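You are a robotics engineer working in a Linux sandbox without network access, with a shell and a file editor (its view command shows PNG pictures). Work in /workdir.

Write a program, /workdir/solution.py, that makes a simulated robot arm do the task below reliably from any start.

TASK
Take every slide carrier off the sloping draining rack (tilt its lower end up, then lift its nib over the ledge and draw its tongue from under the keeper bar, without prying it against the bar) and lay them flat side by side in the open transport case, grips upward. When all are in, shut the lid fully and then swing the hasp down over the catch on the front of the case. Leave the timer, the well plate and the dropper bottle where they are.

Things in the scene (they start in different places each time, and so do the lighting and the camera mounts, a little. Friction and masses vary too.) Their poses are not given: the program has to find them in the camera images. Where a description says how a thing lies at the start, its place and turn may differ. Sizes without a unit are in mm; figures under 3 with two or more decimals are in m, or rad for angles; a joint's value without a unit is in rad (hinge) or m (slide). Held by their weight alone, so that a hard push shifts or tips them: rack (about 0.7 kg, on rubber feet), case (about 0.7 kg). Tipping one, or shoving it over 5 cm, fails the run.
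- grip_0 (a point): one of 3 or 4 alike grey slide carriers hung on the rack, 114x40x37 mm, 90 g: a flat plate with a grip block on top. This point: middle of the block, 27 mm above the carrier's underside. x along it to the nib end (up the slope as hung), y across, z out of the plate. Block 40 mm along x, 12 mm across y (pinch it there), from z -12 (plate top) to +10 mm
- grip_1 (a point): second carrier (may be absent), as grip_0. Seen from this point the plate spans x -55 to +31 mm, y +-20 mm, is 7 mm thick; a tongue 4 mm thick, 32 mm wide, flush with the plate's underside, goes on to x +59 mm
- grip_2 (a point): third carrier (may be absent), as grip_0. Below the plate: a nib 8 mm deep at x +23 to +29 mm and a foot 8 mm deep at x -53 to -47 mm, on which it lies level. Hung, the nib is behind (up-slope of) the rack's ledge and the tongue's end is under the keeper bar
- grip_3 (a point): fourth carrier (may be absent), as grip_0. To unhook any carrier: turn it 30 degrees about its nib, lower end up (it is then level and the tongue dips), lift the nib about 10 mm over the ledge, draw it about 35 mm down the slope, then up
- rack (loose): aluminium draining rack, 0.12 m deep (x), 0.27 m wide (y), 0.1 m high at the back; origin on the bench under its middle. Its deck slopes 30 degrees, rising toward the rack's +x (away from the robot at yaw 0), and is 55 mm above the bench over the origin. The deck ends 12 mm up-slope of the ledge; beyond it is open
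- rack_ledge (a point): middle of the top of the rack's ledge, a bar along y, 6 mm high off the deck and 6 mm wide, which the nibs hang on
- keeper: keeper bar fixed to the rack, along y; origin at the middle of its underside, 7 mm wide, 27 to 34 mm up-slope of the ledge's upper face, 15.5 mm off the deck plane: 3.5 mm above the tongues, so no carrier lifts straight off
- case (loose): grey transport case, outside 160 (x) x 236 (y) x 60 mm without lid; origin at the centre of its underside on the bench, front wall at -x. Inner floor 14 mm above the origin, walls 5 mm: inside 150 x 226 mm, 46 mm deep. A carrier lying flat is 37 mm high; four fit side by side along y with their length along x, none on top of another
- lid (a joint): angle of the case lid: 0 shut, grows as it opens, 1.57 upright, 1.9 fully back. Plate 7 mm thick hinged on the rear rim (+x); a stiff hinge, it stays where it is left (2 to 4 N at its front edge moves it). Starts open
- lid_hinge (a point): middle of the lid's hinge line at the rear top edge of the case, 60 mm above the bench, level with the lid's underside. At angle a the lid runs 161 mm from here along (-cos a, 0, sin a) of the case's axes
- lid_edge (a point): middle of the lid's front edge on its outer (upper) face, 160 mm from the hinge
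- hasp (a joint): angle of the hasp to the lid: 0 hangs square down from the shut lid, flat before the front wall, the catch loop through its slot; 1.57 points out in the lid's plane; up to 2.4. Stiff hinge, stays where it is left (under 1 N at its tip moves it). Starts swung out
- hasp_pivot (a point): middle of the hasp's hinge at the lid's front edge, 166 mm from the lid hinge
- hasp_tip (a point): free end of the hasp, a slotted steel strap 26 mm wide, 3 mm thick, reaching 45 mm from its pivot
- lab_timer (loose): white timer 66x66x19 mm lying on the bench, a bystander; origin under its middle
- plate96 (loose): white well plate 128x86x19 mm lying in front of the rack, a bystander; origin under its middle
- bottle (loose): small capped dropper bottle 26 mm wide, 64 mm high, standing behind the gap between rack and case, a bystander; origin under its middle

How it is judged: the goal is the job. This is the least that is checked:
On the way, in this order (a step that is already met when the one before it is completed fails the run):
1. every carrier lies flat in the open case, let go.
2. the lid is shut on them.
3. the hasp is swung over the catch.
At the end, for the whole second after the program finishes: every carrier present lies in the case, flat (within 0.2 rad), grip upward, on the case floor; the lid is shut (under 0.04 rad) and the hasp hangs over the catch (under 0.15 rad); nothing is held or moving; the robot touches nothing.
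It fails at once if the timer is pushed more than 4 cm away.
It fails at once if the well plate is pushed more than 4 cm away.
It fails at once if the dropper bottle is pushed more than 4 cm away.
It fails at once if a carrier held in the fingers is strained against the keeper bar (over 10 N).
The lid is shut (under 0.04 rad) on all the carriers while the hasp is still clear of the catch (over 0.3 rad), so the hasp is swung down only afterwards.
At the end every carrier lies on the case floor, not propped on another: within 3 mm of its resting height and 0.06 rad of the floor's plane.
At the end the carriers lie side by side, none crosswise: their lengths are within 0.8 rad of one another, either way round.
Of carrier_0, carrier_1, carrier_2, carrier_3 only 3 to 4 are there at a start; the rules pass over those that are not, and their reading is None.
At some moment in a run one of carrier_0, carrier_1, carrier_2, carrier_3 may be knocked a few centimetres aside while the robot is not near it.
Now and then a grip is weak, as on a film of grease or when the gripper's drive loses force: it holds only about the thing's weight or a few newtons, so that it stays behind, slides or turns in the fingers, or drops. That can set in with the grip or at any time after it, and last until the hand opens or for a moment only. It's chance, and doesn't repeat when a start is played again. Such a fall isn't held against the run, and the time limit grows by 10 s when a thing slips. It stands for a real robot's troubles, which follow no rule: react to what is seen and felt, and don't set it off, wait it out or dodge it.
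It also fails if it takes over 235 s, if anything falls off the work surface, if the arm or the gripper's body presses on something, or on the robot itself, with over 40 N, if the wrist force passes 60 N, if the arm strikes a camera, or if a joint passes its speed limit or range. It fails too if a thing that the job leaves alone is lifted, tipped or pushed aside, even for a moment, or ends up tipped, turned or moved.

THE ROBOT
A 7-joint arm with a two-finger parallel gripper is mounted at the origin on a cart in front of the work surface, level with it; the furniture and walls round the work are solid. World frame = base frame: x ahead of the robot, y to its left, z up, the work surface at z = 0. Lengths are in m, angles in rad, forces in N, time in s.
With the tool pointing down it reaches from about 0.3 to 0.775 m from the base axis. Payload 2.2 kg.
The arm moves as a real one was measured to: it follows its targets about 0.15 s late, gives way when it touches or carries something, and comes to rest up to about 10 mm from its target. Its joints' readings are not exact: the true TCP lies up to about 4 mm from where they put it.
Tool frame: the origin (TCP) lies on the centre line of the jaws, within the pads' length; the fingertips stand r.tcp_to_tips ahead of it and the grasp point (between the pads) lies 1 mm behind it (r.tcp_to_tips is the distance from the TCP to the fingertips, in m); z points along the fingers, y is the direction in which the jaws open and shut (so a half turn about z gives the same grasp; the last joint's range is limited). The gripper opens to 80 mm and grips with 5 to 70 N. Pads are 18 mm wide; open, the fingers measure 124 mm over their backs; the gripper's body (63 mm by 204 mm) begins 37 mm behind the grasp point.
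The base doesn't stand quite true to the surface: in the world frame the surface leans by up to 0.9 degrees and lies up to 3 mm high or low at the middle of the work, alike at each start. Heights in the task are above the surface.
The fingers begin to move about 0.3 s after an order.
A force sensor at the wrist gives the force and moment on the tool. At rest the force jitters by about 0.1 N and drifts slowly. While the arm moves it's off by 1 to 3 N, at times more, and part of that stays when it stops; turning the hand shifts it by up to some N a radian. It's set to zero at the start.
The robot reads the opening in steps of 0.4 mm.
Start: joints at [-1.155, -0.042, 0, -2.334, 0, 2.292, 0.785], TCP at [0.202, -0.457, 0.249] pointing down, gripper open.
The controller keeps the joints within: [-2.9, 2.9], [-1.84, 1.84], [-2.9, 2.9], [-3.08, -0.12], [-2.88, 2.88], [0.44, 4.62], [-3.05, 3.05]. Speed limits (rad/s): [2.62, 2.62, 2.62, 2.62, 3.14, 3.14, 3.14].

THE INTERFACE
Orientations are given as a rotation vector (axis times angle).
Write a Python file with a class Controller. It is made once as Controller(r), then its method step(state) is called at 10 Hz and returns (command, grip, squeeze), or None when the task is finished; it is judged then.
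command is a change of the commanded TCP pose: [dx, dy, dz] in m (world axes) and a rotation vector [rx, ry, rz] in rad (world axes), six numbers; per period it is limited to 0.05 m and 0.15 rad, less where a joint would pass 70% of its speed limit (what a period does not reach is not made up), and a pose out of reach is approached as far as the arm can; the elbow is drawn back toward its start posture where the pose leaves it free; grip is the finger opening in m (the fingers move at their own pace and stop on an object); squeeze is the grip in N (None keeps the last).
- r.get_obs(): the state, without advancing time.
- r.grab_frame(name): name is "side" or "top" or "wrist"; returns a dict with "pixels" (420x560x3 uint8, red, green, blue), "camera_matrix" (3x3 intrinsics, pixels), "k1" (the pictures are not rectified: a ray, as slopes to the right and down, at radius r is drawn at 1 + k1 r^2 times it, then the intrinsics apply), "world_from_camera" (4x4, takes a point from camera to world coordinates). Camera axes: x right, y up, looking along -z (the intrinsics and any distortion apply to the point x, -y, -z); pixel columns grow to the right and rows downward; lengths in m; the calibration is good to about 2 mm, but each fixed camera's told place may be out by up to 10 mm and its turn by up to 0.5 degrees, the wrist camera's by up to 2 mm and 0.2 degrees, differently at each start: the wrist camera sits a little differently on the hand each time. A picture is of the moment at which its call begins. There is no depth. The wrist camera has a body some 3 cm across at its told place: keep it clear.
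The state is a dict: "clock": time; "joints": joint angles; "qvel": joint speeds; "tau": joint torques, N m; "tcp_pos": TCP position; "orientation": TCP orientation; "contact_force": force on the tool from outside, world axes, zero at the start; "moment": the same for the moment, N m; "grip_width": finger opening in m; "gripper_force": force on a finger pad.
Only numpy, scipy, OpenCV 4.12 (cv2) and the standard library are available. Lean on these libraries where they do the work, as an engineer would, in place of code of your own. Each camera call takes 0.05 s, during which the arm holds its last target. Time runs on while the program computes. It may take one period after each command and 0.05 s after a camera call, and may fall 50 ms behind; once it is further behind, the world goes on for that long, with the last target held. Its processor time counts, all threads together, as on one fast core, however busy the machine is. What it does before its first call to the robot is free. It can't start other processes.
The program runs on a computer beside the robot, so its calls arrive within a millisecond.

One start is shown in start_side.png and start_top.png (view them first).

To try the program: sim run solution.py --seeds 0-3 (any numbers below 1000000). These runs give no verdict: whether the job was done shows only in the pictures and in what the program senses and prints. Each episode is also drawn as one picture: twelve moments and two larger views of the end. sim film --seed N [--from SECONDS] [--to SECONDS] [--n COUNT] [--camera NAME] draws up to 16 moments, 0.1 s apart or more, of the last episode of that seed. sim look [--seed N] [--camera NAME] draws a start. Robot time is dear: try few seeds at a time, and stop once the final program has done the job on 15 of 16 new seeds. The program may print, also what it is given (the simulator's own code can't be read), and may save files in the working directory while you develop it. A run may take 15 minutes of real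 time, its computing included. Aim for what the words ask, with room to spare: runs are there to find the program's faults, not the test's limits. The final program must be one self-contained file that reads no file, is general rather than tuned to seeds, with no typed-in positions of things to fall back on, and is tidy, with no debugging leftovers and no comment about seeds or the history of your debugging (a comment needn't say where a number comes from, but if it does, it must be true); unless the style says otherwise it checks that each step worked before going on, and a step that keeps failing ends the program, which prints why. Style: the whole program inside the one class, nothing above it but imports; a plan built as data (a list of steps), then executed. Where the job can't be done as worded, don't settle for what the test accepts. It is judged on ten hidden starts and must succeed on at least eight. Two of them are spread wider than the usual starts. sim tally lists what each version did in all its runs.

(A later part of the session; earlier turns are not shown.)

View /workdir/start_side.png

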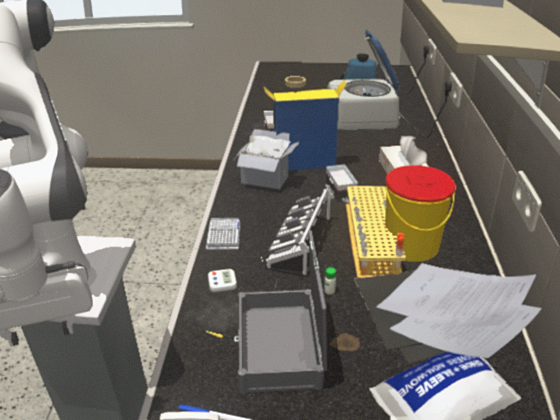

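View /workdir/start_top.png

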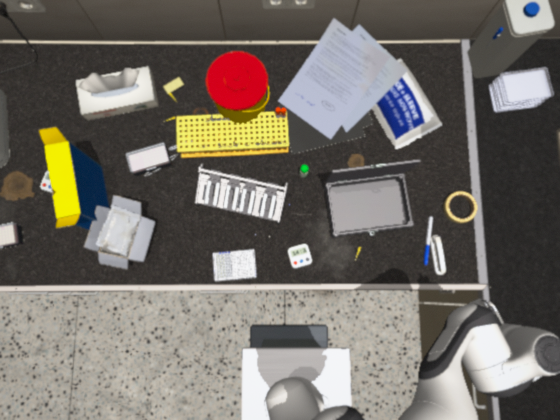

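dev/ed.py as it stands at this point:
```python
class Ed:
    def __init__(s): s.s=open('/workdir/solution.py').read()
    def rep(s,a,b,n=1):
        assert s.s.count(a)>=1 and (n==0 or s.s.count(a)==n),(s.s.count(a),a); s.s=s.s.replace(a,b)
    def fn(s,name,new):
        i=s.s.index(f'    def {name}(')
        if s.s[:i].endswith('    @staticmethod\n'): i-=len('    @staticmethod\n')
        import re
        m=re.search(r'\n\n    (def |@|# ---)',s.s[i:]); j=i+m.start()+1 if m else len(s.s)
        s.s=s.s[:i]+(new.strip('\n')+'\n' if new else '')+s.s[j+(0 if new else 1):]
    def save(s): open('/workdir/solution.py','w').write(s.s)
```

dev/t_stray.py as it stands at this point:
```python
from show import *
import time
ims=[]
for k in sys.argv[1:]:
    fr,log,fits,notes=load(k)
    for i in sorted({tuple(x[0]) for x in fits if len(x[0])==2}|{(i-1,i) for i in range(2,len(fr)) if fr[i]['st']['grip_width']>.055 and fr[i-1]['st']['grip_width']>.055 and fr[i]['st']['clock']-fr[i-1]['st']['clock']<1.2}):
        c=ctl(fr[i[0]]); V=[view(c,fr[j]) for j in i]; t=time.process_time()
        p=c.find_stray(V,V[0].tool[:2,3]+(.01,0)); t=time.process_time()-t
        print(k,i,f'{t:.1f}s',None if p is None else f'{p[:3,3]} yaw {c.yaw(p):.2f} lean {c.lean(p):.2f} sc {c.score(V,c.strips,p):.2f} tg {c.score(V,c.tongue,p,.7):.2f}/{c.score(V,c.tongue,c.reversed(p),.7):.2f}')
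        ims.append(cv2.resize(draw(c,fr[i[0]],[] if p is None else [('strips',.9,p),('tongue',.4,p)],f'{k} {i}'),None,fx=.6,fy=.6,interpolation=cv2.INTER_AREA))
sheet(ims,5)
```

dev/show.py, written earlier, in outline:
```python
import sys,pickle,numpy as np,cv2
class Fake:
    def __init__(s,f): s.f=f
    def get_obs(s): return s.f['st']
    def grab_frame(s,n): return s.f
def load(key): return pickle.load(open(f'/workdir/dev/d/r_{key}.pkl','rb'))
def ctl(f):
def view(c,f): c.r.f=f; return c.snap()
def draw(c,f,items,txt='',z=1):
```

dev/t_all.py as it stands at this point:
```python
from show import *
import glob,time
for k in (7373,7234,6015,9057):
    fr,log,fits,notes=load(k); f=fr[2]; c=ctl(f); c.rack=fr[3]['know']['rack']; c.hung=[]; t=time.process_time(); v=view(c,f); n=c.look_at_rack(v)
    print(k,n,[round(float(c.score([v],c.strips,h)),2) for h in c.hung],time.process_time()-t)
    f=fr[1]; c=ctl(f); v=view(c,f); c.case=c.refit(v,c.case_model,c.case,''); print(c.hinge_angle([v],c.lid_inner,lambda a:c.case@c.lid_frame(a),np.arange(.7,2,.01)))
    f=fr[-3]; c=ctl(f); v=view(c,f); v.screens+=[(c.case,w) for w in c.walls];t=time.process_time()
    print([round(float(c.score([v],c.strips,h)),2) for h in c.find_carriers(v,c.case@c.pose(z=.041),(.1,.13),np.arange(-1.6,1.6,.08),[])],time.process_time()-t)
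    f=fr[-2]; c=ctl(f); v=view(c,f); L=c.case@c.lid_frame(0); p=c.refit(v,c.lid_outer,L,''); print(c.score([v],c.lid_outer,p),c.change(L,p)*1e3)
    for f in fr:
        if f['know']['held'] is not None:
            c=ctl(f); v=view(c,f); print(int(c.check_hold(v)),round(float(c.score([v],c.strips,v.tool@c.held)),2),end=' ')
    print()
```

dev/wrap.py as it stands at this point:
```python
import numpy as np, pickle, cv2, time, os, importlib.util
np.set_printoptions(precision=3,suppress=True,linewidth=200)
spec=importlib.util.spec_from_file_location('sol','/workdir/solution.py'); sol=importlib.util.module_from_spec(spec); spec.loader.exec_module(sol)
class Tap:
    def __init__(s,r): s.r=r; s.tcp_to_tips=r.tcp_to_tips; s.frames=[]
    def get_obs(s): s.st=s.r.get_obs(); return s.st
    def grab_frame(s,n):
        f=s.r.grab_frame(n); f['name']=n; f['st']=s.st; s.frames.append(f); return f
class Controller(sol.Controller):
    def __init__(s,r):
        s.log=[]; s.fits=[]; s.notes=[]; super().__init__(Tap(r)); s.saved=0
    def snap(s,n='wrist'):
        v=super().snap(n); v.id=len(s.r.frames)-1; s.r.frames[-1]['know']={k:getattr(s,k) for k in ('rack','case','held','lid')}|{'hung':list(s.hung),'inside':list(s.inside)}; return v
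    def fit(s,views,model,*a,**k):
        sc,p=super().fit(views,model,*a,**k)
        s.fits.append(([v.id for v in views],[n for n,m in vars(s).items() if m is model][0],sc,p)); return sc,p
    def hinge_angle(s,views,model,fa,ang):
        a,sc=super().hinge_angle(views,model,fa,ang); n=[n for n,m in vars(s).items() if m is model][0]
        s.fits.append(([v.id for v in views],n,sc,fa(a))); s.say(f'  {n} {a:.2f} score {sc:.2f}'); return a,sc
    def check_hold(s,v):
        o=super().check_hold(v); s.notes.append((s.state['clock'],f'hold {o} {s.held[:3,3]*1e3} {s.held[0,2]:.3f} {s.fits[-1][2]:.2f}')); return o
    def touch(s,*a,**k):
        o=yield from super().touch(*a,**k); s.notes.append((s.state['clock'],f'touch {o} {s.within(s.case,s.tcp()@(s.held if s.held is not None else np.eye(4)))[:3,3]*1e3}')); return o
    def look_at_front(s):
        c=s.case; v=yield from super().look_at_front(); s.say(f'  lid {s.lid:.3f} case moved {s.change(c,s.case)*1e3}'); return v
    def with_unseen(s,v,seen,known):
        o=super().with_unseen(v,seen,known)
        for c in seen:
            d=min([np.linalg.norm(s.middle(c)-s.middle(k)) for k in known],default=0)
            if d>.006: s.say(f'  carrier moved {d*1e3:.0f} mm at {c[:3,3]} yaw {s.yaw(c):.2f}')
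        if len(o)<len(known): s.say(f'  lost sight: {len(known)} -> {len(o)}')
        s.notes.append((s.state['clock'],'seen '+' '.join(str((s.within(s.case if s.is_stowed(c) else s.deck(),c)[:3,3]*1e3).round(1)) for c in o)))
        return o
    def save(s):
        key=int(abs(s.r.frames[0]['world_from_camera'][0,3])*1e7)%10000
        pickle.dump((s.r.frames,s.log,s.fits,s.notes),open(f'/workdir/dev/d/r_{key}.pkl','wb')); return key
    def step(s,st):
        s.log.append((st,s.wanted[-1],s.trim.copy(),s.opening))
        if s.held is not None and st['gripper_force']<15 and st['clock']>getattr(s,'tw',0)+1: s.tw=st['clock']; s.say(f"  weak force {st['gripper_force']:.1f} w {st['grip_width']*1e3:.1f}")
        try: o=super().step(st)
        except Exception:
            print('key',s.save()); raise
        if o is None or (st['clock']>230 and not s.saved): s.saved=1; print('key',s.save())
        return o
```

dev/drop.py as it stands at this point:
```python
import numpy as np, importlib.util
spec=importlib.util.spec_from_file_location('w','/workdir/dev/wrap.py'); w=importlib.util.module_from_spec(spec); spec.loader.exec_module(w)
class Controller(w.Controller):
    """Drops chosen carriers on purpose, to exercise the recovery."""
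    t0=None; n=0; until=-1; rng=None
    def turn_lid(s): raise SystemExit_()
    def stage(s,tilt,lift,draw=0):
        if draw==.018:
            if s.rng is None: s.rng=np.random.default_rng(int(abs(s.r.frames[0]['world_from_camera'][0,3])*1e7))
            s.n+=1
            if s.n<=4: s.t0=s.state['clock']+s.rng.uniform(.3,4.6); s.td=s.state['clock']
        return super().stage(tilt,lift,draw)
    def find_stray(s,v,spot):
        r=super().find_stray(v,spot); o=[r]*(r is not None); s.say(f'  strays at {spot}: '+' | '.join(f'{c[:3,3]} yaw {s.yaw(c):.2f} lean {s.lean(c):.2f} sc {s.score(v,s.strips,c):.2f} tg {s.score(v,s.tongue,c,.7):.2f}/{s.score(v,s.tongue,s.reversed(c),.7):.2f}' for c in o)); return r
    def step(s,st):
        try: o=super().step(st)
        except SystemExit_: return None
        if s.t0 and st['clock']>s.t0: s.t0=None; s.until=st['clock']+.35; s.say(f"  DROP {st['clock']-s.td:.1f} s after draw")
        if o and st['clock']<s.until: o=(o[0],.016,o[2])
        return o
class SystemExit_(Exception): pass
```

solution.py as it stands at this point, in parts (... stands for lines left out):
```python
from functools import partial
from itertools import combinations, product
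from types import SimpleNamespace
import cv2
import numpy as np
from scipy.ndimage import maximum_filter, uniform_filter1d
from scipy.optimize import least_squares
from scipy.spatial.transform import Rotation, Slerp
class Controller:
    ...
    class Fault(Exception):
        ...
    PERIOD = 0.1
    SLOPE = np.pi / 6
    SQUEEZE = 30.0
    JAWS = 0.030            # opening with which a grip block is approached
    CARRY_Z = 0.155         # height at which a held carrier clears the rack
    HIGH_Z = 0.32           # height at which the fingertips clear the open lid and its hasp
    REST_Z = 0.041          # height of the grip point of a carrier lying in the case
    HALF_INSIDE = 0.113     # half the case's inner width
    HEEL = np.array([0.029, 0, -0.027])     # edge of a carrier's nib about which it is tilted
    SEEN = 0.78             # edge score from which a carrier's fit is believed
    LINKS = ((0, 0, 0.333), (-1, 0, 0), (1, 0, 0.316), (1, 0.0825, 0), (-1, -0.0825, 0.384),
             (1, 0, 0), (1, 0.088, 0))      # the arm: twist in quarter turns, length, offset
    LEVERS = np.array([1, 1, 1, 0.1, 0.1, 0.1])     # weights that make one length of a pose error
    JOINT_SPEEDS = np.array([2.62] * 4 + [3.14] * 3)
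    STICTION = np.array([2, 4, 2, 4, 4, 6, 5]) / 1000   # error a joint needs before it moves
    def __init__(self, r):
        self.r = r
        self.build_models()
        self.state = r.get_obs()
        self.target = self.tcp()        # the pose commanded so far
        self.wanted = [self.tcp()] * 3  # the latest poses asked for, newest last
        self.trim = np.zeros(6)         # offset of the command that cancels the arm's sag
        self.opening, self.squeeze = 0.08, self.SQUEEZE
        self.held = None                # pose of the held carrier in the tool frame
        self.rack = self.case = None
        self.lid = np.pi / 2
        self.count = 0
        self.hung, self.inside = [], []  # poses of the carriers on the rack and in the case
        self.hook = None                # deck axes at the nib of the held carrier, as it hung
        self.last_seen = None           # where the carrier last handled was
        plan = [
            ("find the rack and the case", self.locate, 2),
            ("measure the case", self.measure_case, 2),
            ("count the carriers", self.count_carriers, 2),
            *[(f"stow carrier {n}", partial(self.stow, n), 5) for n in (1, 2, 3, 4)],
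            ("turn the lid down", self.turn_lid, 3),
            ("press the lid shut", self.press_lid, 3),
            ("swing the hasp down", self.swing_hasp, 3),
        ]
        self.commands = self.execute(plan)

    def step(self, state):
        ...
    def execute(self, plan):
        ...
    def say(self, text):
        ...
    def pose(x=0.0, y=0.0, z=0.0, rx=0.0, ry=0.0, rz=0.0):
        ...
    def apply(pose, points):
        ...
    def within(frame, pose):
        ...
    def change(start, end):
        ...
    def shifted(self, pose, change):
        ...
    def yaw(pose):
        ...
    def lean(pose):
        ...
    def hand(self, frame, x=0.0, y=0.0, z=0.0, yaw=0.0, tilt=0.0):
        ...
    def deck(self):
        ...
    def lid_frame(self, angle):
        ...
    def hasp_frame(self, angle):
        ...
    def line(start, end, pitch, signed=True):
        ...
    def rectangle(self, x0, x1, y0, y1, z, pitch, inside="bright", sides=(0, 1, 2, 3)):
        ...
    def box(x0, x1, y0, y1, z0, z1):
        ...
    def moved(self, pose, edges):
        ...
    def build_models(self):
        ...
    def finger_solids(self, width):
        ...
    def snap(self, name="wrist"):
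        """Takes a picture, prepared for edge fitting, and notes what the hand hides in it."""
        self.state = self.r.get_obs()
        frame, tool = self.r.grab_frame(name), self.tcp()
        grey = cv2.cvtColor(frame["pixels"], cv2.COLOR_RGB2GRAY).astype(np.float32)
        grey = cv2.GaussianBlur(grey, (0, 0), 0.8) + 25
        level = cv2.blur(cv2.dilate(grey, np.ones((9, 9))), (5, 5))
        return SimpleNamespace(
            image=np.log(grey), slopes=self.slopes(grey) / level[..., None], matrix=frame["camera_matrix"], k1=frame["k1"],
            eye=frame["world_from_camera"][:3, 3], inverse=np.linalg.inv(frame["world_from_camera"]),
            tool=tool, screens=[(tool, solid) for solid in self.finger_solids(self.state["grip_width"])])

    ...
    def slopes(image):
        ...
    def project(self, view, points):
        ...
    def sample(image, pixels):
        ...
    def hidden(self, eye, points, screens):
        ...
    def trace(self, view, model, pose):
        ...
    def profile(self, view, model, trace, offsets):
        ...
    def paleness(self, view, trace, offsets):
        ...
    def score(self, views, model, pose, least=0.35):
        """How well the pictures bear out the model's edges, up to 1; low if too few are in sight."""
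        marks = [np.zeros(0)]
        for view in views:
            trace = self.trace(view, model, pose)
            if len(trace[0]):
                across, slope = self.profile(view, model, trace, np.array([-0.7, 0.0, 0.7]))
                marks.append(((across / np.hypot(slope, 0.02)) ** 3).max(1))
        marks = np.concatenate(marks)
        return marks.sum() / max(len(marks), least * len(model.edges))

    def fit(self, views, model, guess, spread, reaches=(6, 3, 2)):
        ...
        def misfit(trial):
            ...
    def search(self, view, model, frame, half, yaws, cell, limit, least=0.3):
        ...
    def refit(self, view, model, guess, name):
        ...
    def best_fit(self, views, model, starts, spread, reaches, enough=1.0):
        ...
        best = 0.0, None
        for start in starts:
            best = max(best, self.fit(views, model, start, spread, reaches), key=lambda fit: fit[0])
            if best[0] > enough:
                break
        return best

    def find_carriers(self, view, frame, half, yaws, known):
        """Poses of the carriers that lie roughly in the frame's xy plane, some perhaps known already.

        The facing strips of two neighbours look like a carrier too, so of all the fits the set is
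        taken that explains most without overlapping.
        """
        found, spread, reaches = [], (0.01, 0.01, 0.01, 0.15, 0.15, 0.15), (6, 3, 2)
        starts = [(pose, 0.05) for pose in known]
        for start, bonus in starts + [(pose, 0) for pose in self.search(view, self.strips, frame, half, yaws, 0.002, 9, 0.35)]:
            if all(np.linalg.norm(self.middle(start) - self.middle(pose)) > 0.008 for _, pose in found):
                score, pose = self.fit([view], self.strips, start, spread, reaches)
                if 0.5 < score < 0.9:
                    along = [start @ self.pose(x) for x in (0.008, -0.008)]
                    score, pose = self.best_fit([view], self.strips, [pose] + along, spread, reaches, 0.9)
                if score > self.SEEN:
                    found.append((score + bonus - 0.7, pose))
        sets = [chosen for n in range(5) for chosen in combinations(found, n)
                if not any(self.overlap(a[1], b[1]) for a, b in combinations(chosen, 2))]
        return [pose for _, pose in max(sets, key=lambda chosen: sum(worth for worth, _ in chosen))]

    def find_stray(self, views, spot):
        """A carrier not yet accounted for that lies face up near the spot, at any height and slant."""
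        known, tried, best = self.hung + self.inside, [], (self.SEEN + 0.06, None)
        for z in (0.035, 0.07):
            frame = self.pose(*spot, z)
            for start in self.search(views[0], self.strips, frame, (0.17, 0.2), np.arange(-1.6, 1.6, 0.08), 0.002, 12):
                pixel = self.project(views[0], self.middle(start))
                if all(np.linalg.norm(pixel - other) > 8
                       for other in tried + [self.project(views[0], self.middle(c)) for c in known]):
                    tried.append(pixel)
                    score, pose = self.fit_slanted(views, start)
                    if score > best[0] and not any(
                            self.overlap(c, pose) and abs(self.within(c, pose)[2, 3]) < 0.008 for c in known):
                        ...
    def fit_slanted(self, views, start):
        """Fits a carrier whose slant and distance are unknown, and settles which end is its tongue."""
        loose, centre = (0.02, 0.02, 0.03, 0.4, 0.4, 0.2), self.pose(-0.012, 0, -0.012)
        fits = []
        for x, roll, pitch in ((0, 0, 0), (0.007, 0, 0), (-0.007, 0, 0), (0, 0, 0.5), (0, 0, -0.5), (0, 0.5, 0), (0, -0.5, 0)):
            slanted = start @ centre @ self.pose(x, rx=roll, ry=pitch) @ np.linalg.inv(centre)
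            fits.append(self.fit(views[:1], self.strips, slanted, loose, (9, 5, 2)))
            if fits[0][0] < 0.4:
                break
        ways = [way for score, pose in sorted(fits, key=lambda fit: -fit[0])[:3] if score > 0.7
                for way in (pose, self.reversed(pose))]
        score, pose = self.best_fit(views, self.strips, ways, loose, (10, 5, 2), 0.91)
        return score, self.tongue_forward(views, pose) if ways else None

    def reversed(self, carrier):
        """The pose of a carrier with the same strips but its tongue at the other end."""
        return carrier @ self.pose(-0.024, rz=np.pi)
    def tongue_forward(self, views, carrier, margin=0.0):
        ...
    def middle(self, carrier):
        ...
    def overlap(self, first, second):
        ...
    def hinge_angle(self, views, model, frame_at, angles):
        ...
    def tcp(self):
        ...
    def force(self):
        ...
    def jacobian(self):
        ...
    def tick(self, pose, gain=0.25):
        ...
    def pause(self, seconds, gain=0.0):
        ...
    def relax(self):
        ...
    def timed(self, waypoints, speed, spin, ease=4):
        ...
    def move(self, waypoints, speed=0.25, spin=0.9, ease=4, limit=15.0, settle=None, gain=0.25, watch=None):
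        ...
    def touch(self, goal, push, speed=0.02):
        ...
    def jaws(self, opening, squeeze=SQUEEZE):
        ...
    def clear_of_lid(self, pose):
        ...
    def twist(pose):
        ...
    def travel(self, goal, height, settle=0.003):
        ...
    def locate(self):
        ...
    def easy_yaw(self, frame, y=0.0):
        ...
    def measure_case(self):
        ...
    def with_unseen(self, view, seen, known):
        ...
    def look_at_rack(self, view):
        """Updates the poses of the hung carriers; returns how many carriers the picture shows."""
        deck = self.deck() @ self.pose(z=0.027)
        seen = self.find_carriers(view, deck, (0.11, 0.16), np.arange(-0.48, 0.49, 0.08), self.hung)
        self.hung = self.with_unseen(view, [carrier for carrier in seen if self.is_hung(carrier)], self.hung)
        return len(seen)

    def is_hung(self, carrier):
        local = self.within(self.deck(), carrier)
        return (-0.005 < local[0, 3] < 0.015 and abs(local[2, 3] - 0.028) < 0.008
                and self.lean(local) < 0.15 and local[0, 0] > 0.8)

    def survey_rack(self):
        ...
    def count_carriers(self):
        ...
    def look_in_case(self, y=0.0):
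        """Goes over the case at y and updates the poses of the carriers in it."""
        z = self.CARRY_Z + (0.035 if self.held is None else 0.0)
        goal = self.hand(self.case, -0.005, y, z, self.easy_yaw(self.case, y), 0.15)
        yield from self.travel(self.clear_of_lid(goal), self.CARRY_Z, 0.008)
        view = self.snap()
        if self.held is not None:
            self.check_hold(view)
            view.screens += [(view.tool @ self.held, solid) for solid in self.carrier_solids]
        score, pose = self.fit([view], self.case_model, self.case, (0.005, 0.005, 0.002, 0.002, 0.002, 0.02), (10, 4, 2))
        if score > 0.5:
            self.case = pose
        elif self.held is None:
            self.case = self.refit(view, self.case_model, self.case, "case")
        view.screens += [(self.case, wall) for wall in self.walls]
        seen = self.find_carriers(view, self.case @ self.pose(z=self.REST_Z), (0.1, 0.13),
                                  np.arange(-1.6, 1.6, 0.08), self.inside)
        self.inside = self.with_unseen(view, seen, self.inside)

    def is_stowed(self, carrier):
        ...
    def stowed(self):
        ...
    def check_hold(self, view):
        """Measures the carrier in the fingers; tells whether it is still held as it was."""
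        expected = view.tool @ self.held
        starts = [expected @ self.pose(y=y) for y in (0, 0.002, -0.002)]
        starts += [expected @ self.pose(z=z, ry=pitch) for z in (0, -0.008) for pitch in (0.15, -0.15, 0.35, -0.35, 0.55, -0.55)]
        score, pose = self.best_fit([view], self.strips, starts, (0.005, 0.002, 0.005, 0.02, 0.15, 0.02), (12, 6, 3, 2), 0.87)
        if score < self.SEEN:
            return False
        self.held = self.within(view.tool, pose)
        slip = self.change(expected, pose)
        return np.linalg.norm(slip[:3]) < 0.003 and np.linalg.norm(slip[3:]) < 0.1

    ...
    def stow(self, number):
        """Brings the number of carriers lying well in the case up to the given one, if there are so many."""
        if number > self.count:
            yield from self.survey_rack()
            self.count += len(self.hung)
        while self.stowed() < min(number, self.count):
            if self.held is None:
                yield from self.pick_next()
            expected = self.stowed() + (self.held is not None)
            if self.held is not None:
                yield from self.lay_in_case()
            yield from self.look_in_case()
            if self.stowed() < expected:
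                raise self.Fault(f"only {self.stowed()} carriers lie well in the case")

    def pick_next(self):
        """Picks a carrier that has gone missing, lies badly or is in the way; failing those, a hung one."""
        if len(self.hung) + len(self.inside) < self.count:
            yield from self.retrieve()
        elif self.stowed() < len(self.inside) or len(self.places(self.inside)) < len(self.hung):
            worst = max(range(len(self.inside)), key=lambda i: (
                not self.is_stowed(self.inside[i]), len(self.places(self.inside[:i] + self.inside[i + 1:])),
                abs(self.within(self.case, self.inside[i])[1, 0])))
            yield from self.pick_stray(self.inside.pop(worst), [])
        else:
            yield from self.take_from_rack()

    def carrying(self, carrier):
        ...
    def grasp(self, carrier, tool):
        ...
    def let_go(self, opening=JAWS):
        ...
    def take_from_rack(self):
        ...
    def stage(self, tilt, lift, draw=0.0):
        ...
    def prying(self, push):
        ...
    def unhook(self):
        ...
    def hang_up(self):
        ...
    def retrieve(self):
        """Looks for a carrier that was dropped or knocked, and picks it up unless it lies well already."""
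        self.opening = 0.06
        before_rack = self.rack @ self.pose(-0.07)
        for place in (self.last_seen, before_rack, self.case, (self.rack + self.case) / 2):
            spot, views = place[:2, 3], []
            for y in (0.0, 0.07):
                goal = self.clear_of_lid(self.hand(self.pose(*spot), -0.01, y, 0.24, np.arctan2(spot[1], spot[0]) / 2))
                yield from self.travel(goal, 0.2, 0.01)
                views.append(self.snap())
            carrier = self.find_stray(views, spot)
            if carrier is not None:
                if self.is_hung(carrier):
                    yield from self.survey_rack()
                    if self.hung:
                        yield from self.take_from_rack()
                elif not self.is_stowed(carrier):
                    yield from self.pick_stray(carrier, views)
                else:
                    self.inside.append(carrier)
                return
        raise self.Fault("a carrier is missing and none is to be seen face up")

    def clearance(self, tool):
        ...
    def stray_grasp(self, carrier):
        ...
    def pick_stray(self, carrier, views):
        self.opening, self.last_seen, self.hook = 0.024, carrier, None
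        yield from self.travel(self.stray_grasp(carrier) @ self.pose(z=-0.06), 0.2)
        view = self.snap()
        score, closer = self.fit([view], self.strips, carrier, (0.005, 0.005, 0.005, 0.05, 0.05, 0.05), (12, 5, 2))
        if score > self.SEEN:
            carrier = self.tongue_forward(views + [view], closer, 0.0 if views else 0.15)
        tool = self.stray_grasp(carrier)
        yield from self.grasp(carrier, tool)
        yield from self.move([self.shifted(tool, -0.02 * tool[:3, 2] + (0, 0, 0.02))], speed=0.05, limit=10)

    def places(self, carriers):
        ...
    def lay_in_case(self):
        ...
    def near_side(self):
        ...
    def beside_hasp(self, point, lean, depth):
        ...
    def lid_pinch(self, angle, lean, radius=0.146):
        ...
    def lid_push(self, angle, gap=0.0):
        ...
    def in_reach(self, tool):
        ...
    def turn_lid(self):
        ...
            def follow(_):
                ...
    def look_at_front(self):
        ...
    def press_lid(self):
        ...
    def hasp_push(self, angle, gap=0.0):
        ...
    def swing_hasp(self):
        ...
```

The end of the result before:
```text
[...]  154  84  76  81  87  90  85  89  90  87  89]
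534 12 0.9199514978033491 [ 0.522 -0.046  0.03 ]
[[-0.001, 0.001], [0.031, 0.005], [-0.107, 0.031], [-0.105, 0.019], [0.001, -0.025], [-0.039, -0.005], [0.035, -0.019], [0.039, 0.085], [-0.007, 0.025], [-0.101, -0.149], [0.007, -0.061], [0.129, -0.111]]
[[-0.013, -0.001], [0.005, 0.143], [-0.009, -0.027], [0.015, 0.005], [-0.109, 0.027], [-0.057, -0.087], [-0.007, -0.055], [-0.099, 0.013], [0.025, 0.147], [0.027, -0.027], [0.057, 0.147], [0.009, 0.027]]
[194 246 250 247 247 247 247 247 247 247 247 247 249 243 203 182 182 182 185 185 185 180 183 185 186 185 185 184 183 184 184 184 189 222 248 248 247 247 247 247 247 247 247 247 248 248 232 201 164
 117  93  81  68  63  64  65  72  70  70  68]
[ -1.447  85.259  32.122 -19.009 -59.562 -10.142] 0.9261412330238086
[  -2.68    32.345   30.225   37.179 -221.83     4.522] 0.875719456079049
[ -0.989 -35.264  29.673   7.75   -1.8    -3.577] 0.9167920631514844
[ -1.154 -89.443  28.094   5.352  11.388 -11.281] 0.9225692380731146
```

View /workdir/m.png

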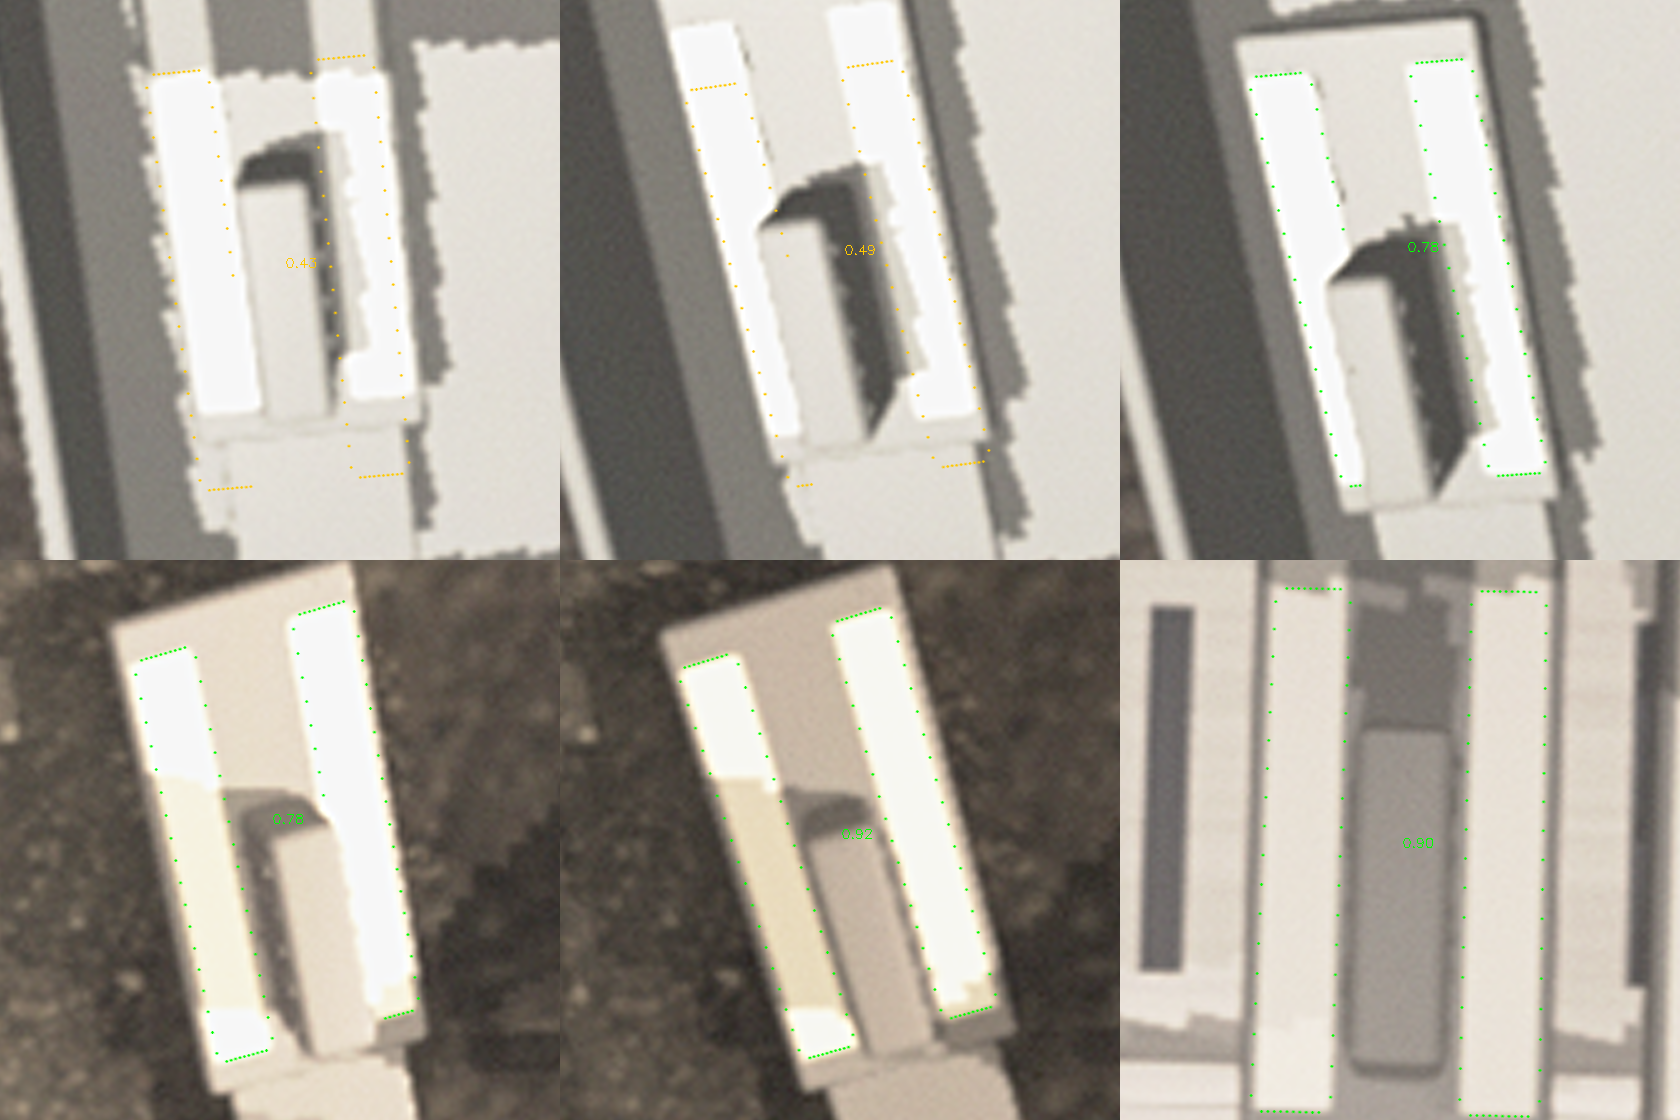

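```bash
cd /workdir/dev; python3 - <<'E'
from ed import Ed
e=Ed()
e.rep('''        grey = cv2.GaussianBlur(grey, (0, 0), 0.8) + 25
''','''        grey += 25 + 1.5 * np.maximum(0, grey - 205)    # damps noise in the dark, stretches glare
        grey = cv2.GaussianBlur(grey, (0, 0), 0.8)
''')
e.rep("np.hypot(slope, 0.02)","np.hypot(slope, 0.015)")
e.fn('find_carriers','''
    def find_carriers(self, view, frame, half, yaws, known):
        """Poses of the carriers that lie roughly in the frame's xy plane, some perhaps known already.

        The facing strips of two neighbours look like a carrier too, so of all the fits the set is
        taken that explains most without overlapping.
        """
        found = []
        for n, start in enumerate(known + self.search(view, self.strips, frame, half, yaws, 0.002, 10, 0.3)):
            if all(np.linalg.norm(self.middle(start) - self.middle(pose)) > 0.008 for _, pose in found):
                score, pose = self.fit_lying(view, frame, start)
                if score > self.SEEN:
                    found.append((score - 0.7 + 0.05 * (n < len(known)), pose))
        sets = [chosen for n in range(5) for chosen in combinations(found, n)
                if not any(self.overlap(a[1], b[1]) for a, b in combinations(chosen, 2))]
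        return [pose for _, pose in max(sets, key=lambda chosen: sum(worth for worth, _ in chosen))]

    def fit_lying(self, view, frame, start):
        """Fits a carrier in the frame's xy plane, and lets it out of the plane if that fits no worse."""
        local = self.within(frame, start)
        starts = [frame @ self.pose(*local[:2, 3], rz=self.yaw(local)) @ self.pose(x) for x in (0, 0.008, -0.008)]
        flat = self.best_fit([view], self.strips, starts, (0.01, 0.01, 5e-4, 0.004, 0.004, 0.15), (6, 3, 2), 0.88)
        if flat[0] < 0.45:
            return flat
        free = self.fit([view], self.strips, flat[1], (0.01, 0.01, 0.01, 0.15, 0.15, 0.15), (4, 2, 2))
        doubt = 0.02 if self.lean(self.within(frame, free[1])) > 0.07 else -0.01
        return free if free[0] > flat[0] + doubt else flat
''')
e.rep("deck = self.deck() @ self.pose(z=0.027)","deck = self.deck() @ self.pose(z=0.029)")
e.rep("abs(local[2, 3] - 0.028)","abs(local[2, 3] - 0.029)"); e.rep("(-0.005 < local[0, 3]","(-0.004 < local[0, 3]")
e.rep('''        score, pose = self.best_fit(views, self.strips, ways, loose, (10, 5, 2), 0.91)
        return score, self.tongue_forward(views, pose) if ways else None
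''','''        score, pose = self.best_fit(views, self.strips, ways, loose, (10, 5, 2), 0.91)
        if score < self.SEEN:
            return 0.0, None
        pose = self.tongue_forward(views, pose)
        return self.score(views, self.strips, pose, 1.1), pose
''')
e.rep('''        if score > self.SEEN:
            carrier = self.tongue_forward(views + [view], closer, 0.0 if views else 0.15)
''','''        if score < self.SEEN:
            raise self.Fault("the stray carrier is not as it seemed from afar")
        carrier = self.tongue_forward(views + [view], closer, 0.0 if views else 0.15)
''')
e.rep('''        self.opening = 0.06
''','''        self.opening = 0.06
        if (abs(self.within(self.case, self.last_seen)[:2, 3]) < (0.08, 0.118)).all():
            yield from self.look_in_case()
            if len(self.hung) + len(self.inside) >= self.count:
                return
''')
e.save()
E
python3 t_stray.py 783 534 8703 9421; python3 t_all.py
cat > t_re.py <<'E'
# replays every in-plane carrier search of the logged runs
from show import *
import time
for k in sys.argv[1:]:
    fr,log,fits,notes=load(k); out=[]
    for i,f in enumerate(fr):
        kn=f['know']
        if i<2 or kn['lid']<1.2: continue
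        c=ctl(f); v=view(c,f); l=c.within(c.case,v.tool)[:3,3]; r=c.within(c.rack,v.tool)[:3,3]
        if abs(l[1])<.1 and .14<l[2]<.21:
            if c.held is not None: v.screens+=[(v.tool@c.held,s) for s in c.carrier_solids]
            v.screens+=[(c.case,w) for w in c.walls]; F=c.case@c.pose(z=.041); o=c.find_carriers(v,F,(.1,.13),np.arange(-1.6,1.6,.08),[]); g=c.is_stowed; n=len(c.inside)
        elif c.held is None and abs(r[1])<.12 and .12<r[2]<.14:
            F=c.deck()@c.pose(z=.029); o=c.find_carriers(v,F,(.11,.16),np.arange(-.48,.49,.08),[]); g=c.is_hung; n=len(c.hung)
        else: continue
        out.append(f'{i}{g.__name__[3]}{n}:'+','.join(f"{c.score([v],c.strips,p):.2f}{'' if g(p) else '!'}/{c.within(F,p)[2,3]*1e3:.0f}" for p in o))
    print(k,' '.join(out))
E
python3 t_re.py 7373 7234 6015 9057 783 534 8703 9421
```

```text
783 (8, 9) 0.4s [ 0.532 -0.283  0.045] yaw -0.13 lean 0.06 sc 0.91 tg 0.80/0.43
783 (10, 11) 3.6s None
783 (12, 13) 3.4s [ 0.542 -0.289  0.044] yaw -0.12 lean 0.08 sc 0.90 tg 0.70/0.02
783 (15, 16) 0.4s [ 0.542 -0.291  0.043] yaw -0.11 lean 0.02 sc 0.96 tg 0.78/0.36
783 (18, 19) 3.5s None
783 (20, 21) 3.0s None
783 (22, 23) 2.5s [ 0.541 -0.288  0.045] yaw -0.07 lean 0.14 sc 0.89 tg 0.44/0.01
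783 (25, 26) 0.3s [ 0.542 -0.291  0.044] yaw -0.11 lean 0.02 sc 0.96 tg 0.78/0.37
534 (11, 12) 0.3s [ 0.521 -0.046  0.033] yaw 0.15 lean 0.02 sc 0.95 tg 0.89/0.26
534 (13, 14) 2.4s None
534 (15, 16) 0.3s [ 0.521 -0.047  0.032] yaw 0.16 lean 0.03 sc 0.96 tg 0.90/0.25
534 (17, 18) 0.3s [ 0.522 -0.046  0.03 ] yaw 0.15 lean 0.04 sc 0.97 tg 0.87/0.28
534 (19, 20) 0.2s [ 0.521 -0.046  0.033] yaw 0.15 lean 0.02 sc 0.96 tg 0.89/0.26
534 (29, 30) 0.3s [0.498 0.242 0.065] yaw -0.04 lean 0.52 sc 0.96 tg 0.74/0.29
534 (39, 40) 0.3s [0.465 0.132 0.052] yaw -0.39 lean 0.48 sc 0.96 tg 0.76/0.53
8703 (7, 8) 0.3s [0.466 0.127 0.05 ] yaw -0.30 lean 0.46 sc 0.96 tg 0.72/0.46
8703 (17, 18) 0.3s [0.466 0.169 0.049] yaw -0.08 lean 0.46 sc 0.97 tg 0.81/0.43
8703 (21, 22) 0.3s [0.466 0.17  0.05 ] yaw -0.06 lean 0.47 sc 0.96 tg 0.77/0.35
8703 (31, 32) 0.3s [0.468 0.245 0.05 ] yaw -0.14 lean 0.46 sc 0.96 tg 0.72/0.29
8703 (41, 42) 0.3s [0.466 0.236 0.053] yaw -0.10 lean 0.28 sc 0.98 tg 0.75/0.38
9421 (7, 8) 0.3s [0.44  0.009 0.05 ] yaw 0.21 lean 0.54 sc 0.98 tg 0.78/0.50
9421 (17, 18) 0.3s [0.438 0.135 0.052] yaw -0.10 lean 0.23 sc 0.98 tg 0.82/0.25
9421 (27, 28) 0.3s [0.471 0.214 0.056] yaw 0.34 lean 0.65 sc 0.97 tg 0.78/0.55
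7373 3 [0.98, 0.97, 0.97] 0.3982956190000001
(np.float64(1.4700000000000006), np.float64(0.6682642050108984))
[0.97, 0.96, 0.97] 0.49884172999999987
0.7961298788879626 [ 0.107  4.125 -1.171 -0.49   0.665 36.498]
1 0.95 1 0.95 1 0.96 1 0.95 1 0.95 1 0.95 1 0.95 1 0.95 1 0.96 1 0.96 1 0.96 1 0.96 
7234 3 [0.97, 0.97, 0.98] 0.6322366219999997
(np.float64(1.5800000000000007), np.float64(0.5333972068913027))
[0.98, 0.94, 0.97] 0.7016819509999999
0.7974288576768378 [-1.167  4.143 -1.307 -2.632  0.37  43.732]
1 0.95 1 0.95 1 0.95 1 0.96 1 0.96 1 0.96 1 0.96 1 0.93 1 0.96 1 0.96 1 0.96 1 0.95 
6015 3 [0.97, 0.93, 0.94] 0.5810904070000005
(np.float64(1.5600000000000007), np.float64(0.825813779202437))
[0.96, 0.96, 0.97] 0.7113524769999993
0.7869537499169775 [-0.376  4.26  -0.92  -2.393  0.004 31.231]
1 0.94 1 0.94 1 0.94 1 0.94 1 0.95 1 0.96 1 0.95 1 0.96 1 0.94 1 0.94 1 0.93 1 0.94 
9057 4 [0.96, 0.97, 0.95, 0.96] 0.5128815600000003
(np.float64(1.6100000000000008), np.float64(0.7416976842093652))
[0.95, 0.96, 0.96, 0.98] 0.6324261609999997
0.8266837829778824 [ 3.542  3.964 -0.865  2.106 -1.883 55.812]
1 0.93 1 0.94 1 0.94 1 0.94 1 0.94 1 0.95 1 0.95 1 0.95 1 0.94 1 0.94 1 0.94 1 0.94 1 0.92 1 0.95 1 0.95 1 0.95 
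7373 3h3:0.97/-0,0.98/-1,0.98/-2 7s0: 8s0:0.97/-2 9h2:0.97/-1,0.98/-1 13s0:0.97/-1 14s0:0.97/-1,0.97/-2 15h1:0.98/-0 19s0:0.98/-0,0.96/-1 20s0:0.97/-1,0.96/-2,0.97/-0
7234 3h3:0.97/1,0.98/-0 7s0: 8s0:0.97/-1 9h2:0.97/0,0.97/-0 13s0:0.95/-1 14s0:0.95/-1,0.98/1 15h1:0.97/0 19s0:0.96/1,0.96/-2 20s0:0.98/-1,0.94/-0,0.97/1
6015 6h3:0.97/1,0.97/-1 10s0: 11s0:0.97/-0 12h2:0.97/-1,0.96/-0 16s0:0.93/-1 17s0:0.96/-0,0.97/0 18h1:0.95/-0 22s0:0.96/1,0.95/-0 23s0:0.96/-0,0.96/-1,0.97/-1
9057 3h4:0.97/0,0.98/0,0.98/-0 7s0: 8s0:0.96/-0 9h3:0.97/0,0.97/-1,0.98/0 13s0:0.78/3 14s0:0.95/0,0.96/-0 15h2:0.97/0,0.98/-1 19s0:0.97/-0,0.93!/3 20s0:0.96/-0,0.96/-2,0.98/-1 21h1:0.97/0 25s0:0.97/-1,0.92/-2 26s0:0.95/0,0.96/-1,0.96/-1,0.98/-2
783 3h4:0.97/0,0.97/0,0.98/-0 7s0: 29s0:
534 3h3:0.96/-0,0.96/0,0.97/0 7h3:0.96/1,0.96/0,0.97/-0 23s0: 24s1:0.97/1 25h2:0.96/-0,0.96/-0 33s1:0.88/-2 34s2:0.97/0,0.97/-1 35h1:0.97/0 43s2:0.97/0,0.97/-0 44s3:0.97/1,0.97/-0,0.97/1
8703 3h4:0.97/1,0.97/-0,0.97/0 11s0: 12s1:0.97/-1 13h3:0.97/0,0.97/0,0.98/-0 25s1:0.98/-0 26s2:0.98/-0,0.97/-0 27h2:0.97/0,0.97/0 35s2:0.98/-1,0.98/-1 36s3:0.97/-0,0.97/-0,0.97/-1 37h1:0.96/0 45s3:0.98/-0,0.97/-0,0.97/-1 46s4:0.97/-1,0.98/-1,0.97/-0,0.97/-1
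9421 3h3:0.97/1,0.98/-0 11s0: 12s1:0.98/1 13h2:0.97/0,0.96/-0 21s1:0.96/-1 22s2:0.97/-1,0.98/1 23h1:0.98/1 31s2:0.98/1,0.97/0 32s3:0.98/-1,0.98/-1,0.98/0
```

```bash
cd /workdir/dev; python3 - <<'E'
from ed import Ed
e=Ed()
e.fn('with_unseen','''
    def with_unseen(self, view, seen, known, share=0.5):
        """The carriers seen, made up to their former number with known ones of which at most a share is in sight."""
        def in_sight(carrier):
            return len(self.trace(view, self.strips, carrier)[0]) / len(self.strips.edges)

        unseen = [c for c in known if in_sight(c) <= share and not any(self.overlap(c, other) for other in seen)]
        return seen + sorted(unseen, key=in_sight)[:max(0, len(known) - len(seen))]
''')
e.rep("self.with_unseen(view, seen, self.inside)","self.with_unseen(view, seen, self.inside, 0.3 if self.held is None else 1.0)")
e.rep('''        if number > self.count:
            yield from self.survey_rack()
            self.count += len(self.hung)
''','')
e.rep('''    def pick_next(''','''    def confirm(self):
        """Makes sure that no carrier was overlooked on the rack and that all still lie well in the case."""
        if self.held is None:
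            if self.count < 4:
                yield from self.survey_rack()
                self.count = max(self.count, len(self.hung) + len(self.inside))
            yield from self.look_in_case()
        yield from self.stow(self.count)

    def pick_next(''')
e.rep('''            ("turn the lid down"''','''            ("confirm that all are in the case", self.confirm, 4),
            ("turn the lid down"''')
e.save()
s=open('wrap.py').read().replace("def with_unseen(s,v,seen,known):","def with_unseen(s,v,seen,known,*a):").replace("with_unseen(v,seen,known)\n","with_unseen(v,seen,known,*a)\n"); open('wrap.py','w').write(s)
s=open('drop.py').read().replace("uniform(.3,4.6)","uniform(2.6,5.5)"); open('drop.py','w').write(s)
E
cat > room.py <<'E'
import numpy as np, importlib.util
spec=importlib.util.spec_from_file_location('w','/workdir/dev/wrap.py'); w=importlib.util.module_from_spec(spec); spec.loader.exec_module(w)
class Controller(w.Controller):
    """Lays the third carrier badly on purpose and overlooks it until the fourth is in the hand."""
    mode=0
    def places(s,c):
        if s.mode==0 and len(c)==2 and s.held is not None: return [.03]
        if s.mode==0 and len(c)==3:
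            if s.held is None: return [.06]
            s.mode=1
        return super().places(c)
    def pick_stray(s,c,v):
        s.say(f'  re-pick {s.within(s.case,c)[:3,3]}'); yield from super().pick_stray(c,v)
E
cd ..; sim run dev/room.py --seeds 2 & sim run dev/drop.py --seeds 24-26; wait
```

```text
seed 24: ran (110.06 s, 9.01 s of it while the program computed)
  peaks (forces smoothed over 0.04 s; joint_speed as a share of its limit): {'wrist_N': 10.72, 'joint_speed': 0.7}
  printed:
    [  0.1 s] find the rack and the case: done
    [  6.3 s]   lid_inner 1.67 score 0.64
    [  6.3 s] measure the case: done
    [  8.4 s] 3 carriers on the rack
    [  8.4 s] count the carriers: done
    [ 24.0 s]   DROP 4.1 s after draw
    [ 24.8 s]   weak force 0.0 w 15.1
    [ 25.1 s] stow carrier 1: try 1 failed: the carrier slipped out of the fingers
    [ 27.1 s] stow carrier 1: done
    [ 30.7 s]   carrier moved 35 mm at [0.527 0.071 0.077] yaw -0.13
    [ 33.6 s] stow carrier 2: try 1 failed: the carrier is no longer where it hung
    [ 47.1 s]   DROP 2.8 s after draw
    [ 47.4 s]   weak force 0.0 w 15.1
    [ 48.0 s] stow carrier 2: try 2 failed: the carrier slipped out of the fingers
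    [ 48.6 s]   carrier moved 115 mm at [ 0.476 -0.143  0.039] yaw -0.49
    [ 49.5 s] stow carrier 2: done
    [ 70.6 s] stow carrier 3: try 1 failed: met 9 N
    [ 84.8 s]   DROP 2.8 s after draw
    [ 85.1 s]   weak force 0.0 w 15.1
    [ 85.7 s] stow carrier 3: try 2 failed: the carrier slipped out of the fingers
    [ 88.5 s]   strays at [ 0.475 -0.087]: [ 0.477 -0.024  0.023] yaw -0.32 lean 0.23 sc 0.88 tg 0.51/0.15
    [ 95.2 s] stow carrier 3: try 3 failed: met 9 N
    [ 97.3 s]   strays at [ 0.471 -0.022]: [ 0.471 -0.022  0.028] yaw -0.34 lean 0.04 sc 0.96 tg 0.89/0.20
    [101.8 s] stow carrier 3: try 4 failed: met 10 N
    [103.9 s]   strays at [ 0.472 -0.022]: [ 0.471 -0.022  0.028] yaw -0.34 lean 0.04 sc 0.96 tg 0.90/0.20
    [108.8 s] stow carrier 3: try 5 failed: met 9 N
    [108.8 s] stopping: could not stow carrier 3
    key 2283
seed 2: ran (140.62 s, 6.03 s of it while the program computed)
  peaks (forces smoothed over 0.04 s; joint_speed as a share of its limit): {'wrist_N': 8.45, 'joint_speed': 0.69}
  printed:
    [  0.1 s] find the rack and the case: done
    [  6.2 s]   lid_inner 1.58 score 0.81
    [  6.2 s] measure the case: done
    [  8.6 s] 4 carriers on the rack
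    [  8.6 s] count the carriers: done
    [ 30.6 s] stow carrier 1: done
    [ 56.1 s] stow carrier 2: done
    [ 59.0 s]   carrier moved 6 mm at [0.502 0.255 0.081] yaw -0.10
    [ 81.7 s] stow carrier 3: done
    [106.8 s] stow carrier 4: done
    [107.5 s] confirm that all are in the case: done
    [119.2 s] turn the lid down: done
    [126.6 s]   lid -0.003 case moved [-1.532 -0.129 -1.044  0.658 -0.215 34.915]
    [126.6 s] press the lid shut: done
    [139.1 s]   lid -0.000 case moved [-0.682 -0.188 -1.488  0.762 -0.095 -0.516]
    [139.1 s]   hasp_model -0.04 score 0.84
    [139.1 s] swing the hasp down: done
    key 7766
seed 2 drawn, picture: /workdir/pics/film_15_2.png
1 run
seed 25: ran (116.24 s, 30.34 s of it while the program computed)
  peaks (forces smoothed over 0.04 s; joint_speed as a share of its limit): {'wrist_N': 8.97, 'joint_speed': 0.69}
  printed:
    [  0.1 s] find the rack and the case: done
    [  6.4 s]   lid_inner 1.63 score 0.87
    [  6.4 s] measure the case: done
    [  8.9 s] 3 carriers on the rack
    [  8.9 s] count the carriers: done
    [ 25.1 s]   DROP 4.8 s after draw
    [ 25.4 s]   weak force 0.0 w 15.1
    [ 26.1 s] stow carrier 1: try 1 failed: the carrier slipped out of the fingers
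    [ 28.2 s] stow carrier 1: done
    [ 44.6 s]   DROP 3.2 s after draw
    [ 44.9 s]   weak force 0.0 w 15.1
    [ 45.5 s] stow carrier 2: try 1 failed: the carrier slipped out of the fingers
    [ 48.0 s]   strays at [ 0.512 -0.194]: 
    [ 51.8 s]   strays at [0.435 0.189]: 
    [ 56.5 s]   strays at [ 0.533 -0.201]: 
    [ 59.7 s]   strays at [ 0.519 -0.004]: 
    [ 59.7 s] stow carrier 2: try 2 failed: a carrier is missing and none is to be seen face up
    [ 66.2 s]   strays at [ 0.512 -0.194]: 
    [ 69.8 s]   strays at [0.435 0.189]: 
    [ 74.5 s]   strays at [ 0.533 -0.201]: 
    [ 77.7 s]   strays at [ 0.519 -0.003]: 
    [ 77.7 s] stow carrier 2: try 3 failed: a carrier is missing and none is to be seen face up
    [ 82.8 s]   strays at [ 0.512 -0.194]: 
    [ 86.5 s]   strays at [0.435 0.189]: 
    [ 91.9 s]   strays at [ 0.533 -0.201]: 
    [ 95.2 s]   strays at [ 0.519 -0.003]: 
    [ 95.2 s] stow carrier 2: try 4 failed: a carrier is missing and none is to be seen face up
    [100.6 s]   strays at [ 0.512 -0.194]: 
    [104.0 s]   strays at [0.435 0.189]: 
    [109.8 s]   strays at [ 0.533 -0.201]: 
    [112.9 s]   strays at [ 0.519 -0.003]: 
    [112.9 s] stow carrier 2: try 5 failed: a carrier is missing and none is to be seen face up
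    [112.9 s] stopping: could not stow carrier 2
    key 887
seed 26: ran (176.24 s, 29.44 s of it while the program computed)
  peaks (forces smoothed over 0.04 s; joint_speed as a share of its limit): {'wrist_N': 8.98, 'joint_speed': 0.67}
  printed:
    [  0.1 s] find the rack and the case: done
    [  6.3 s]   lid_inner 1.65 score 0.85
    [  6.3 s] measure the case: done
    [  8.7 s] 4 carriers on the rack
    [  8.7 s] count the carriers: done
    [ 17.5 s] stow carrier 1: try 1 failed: the tongue bears on the keeper bar
    [ 19.0 s]   carrier moved 11 mm at [0.567 0.079 0.081] yaw 0.02
    [ 31.4 s]   DROP 3.2 s after draw
    [ 31.7 s]   weak force 0.0 w 15.1
    [ 32.3 s] stow carrier 1: try 2 failed: the carrier slipped out of the fingers
    [ 34.1 s] stow carrier 1: done
    [ 39.9 s]   weak force 6.6 w 12.1
    [ 40.9 s] stow carrier 2: try 1 failed: the carrier slipped out of the fingers
    [ 57.5 s]   lost sight: 1 -> 0
    [ 57.5 s] stow carrier 2: try 2 failed: only 0 carriers lie well in the case
    [ 74.4 s]   DROP 2.6 s after draw
    [ 74.7 s]   weak force 0.0 w 15.1
    [ 75.3 s] stow carrier 2: try 3 failed: the carrier slipped out of the fingers
    [ 78.4 s]   strays at [ 0.527 -0.128]: [ 0.552 -0.016  0.031] yaw 0.43 lean 0.01 sc 0.96 tg 0.85/0.25
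    [ 94.7 s] stow carrier 2: done
    [105.8 s] stow carrier 3: try 1 failed: the tongue bears on the keeper bar
    [120.2 s]   DROP 3.8 s after draw
    [120.5 s]   weak force 0.0 w 15.1
    [121.5 s] stow carrier 3: try 2 failed: the carrier slipped out of the fingers
    [124.2 s]   strays at [ 0.541 -0.217]: 
    [129.1 s]   strays at [0.51  0.178]: 
    [134.2 s]   strays at [ 0.55  -0.218]: 
    [137.4 s]   strays at [ 0.565 -0.019]: 
    [137.4 s] stow carrier 3: try 3 failed: a carrier is missing and none is to be seen face up
    [142.7 s]   strays at [ 0.541 -0.217]: 
    [147.3 s]   strays at [0.51  0.178]: 
    [152.5 s]   strays at [ 0.55  -0.217]: 
    [155.8 s]   strays at [ 0.565 -0.019]: 
    [155.8 s] stow carrier 3: try 4 failed: a carrier is missing and none is to be seen face up
    [161.2 s]   strays at [ 0.541 -0.217]: 
    [165.3 s]   strays at [0.51  0.178]: 
    [170.1 s]   strays at [ 0.55  -0.217]: 
    [173.2 s]   strays at [ 0.565 -0.019]: 
    [173.2 s] stow carrier 3: try 5 failed: a carrier is missing and none is to be seen face up
    [173.2 s] stopping: could not stow carrier 3
    key 6951
seed 24 drawn, picture: /workdir/pics/film_18_24.png
seed 25 drawn, picture: /workdir/pics/film_18_25.png
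seed 26 drawn, picture: /workdir/pics/film_18_26.png
3 run
```

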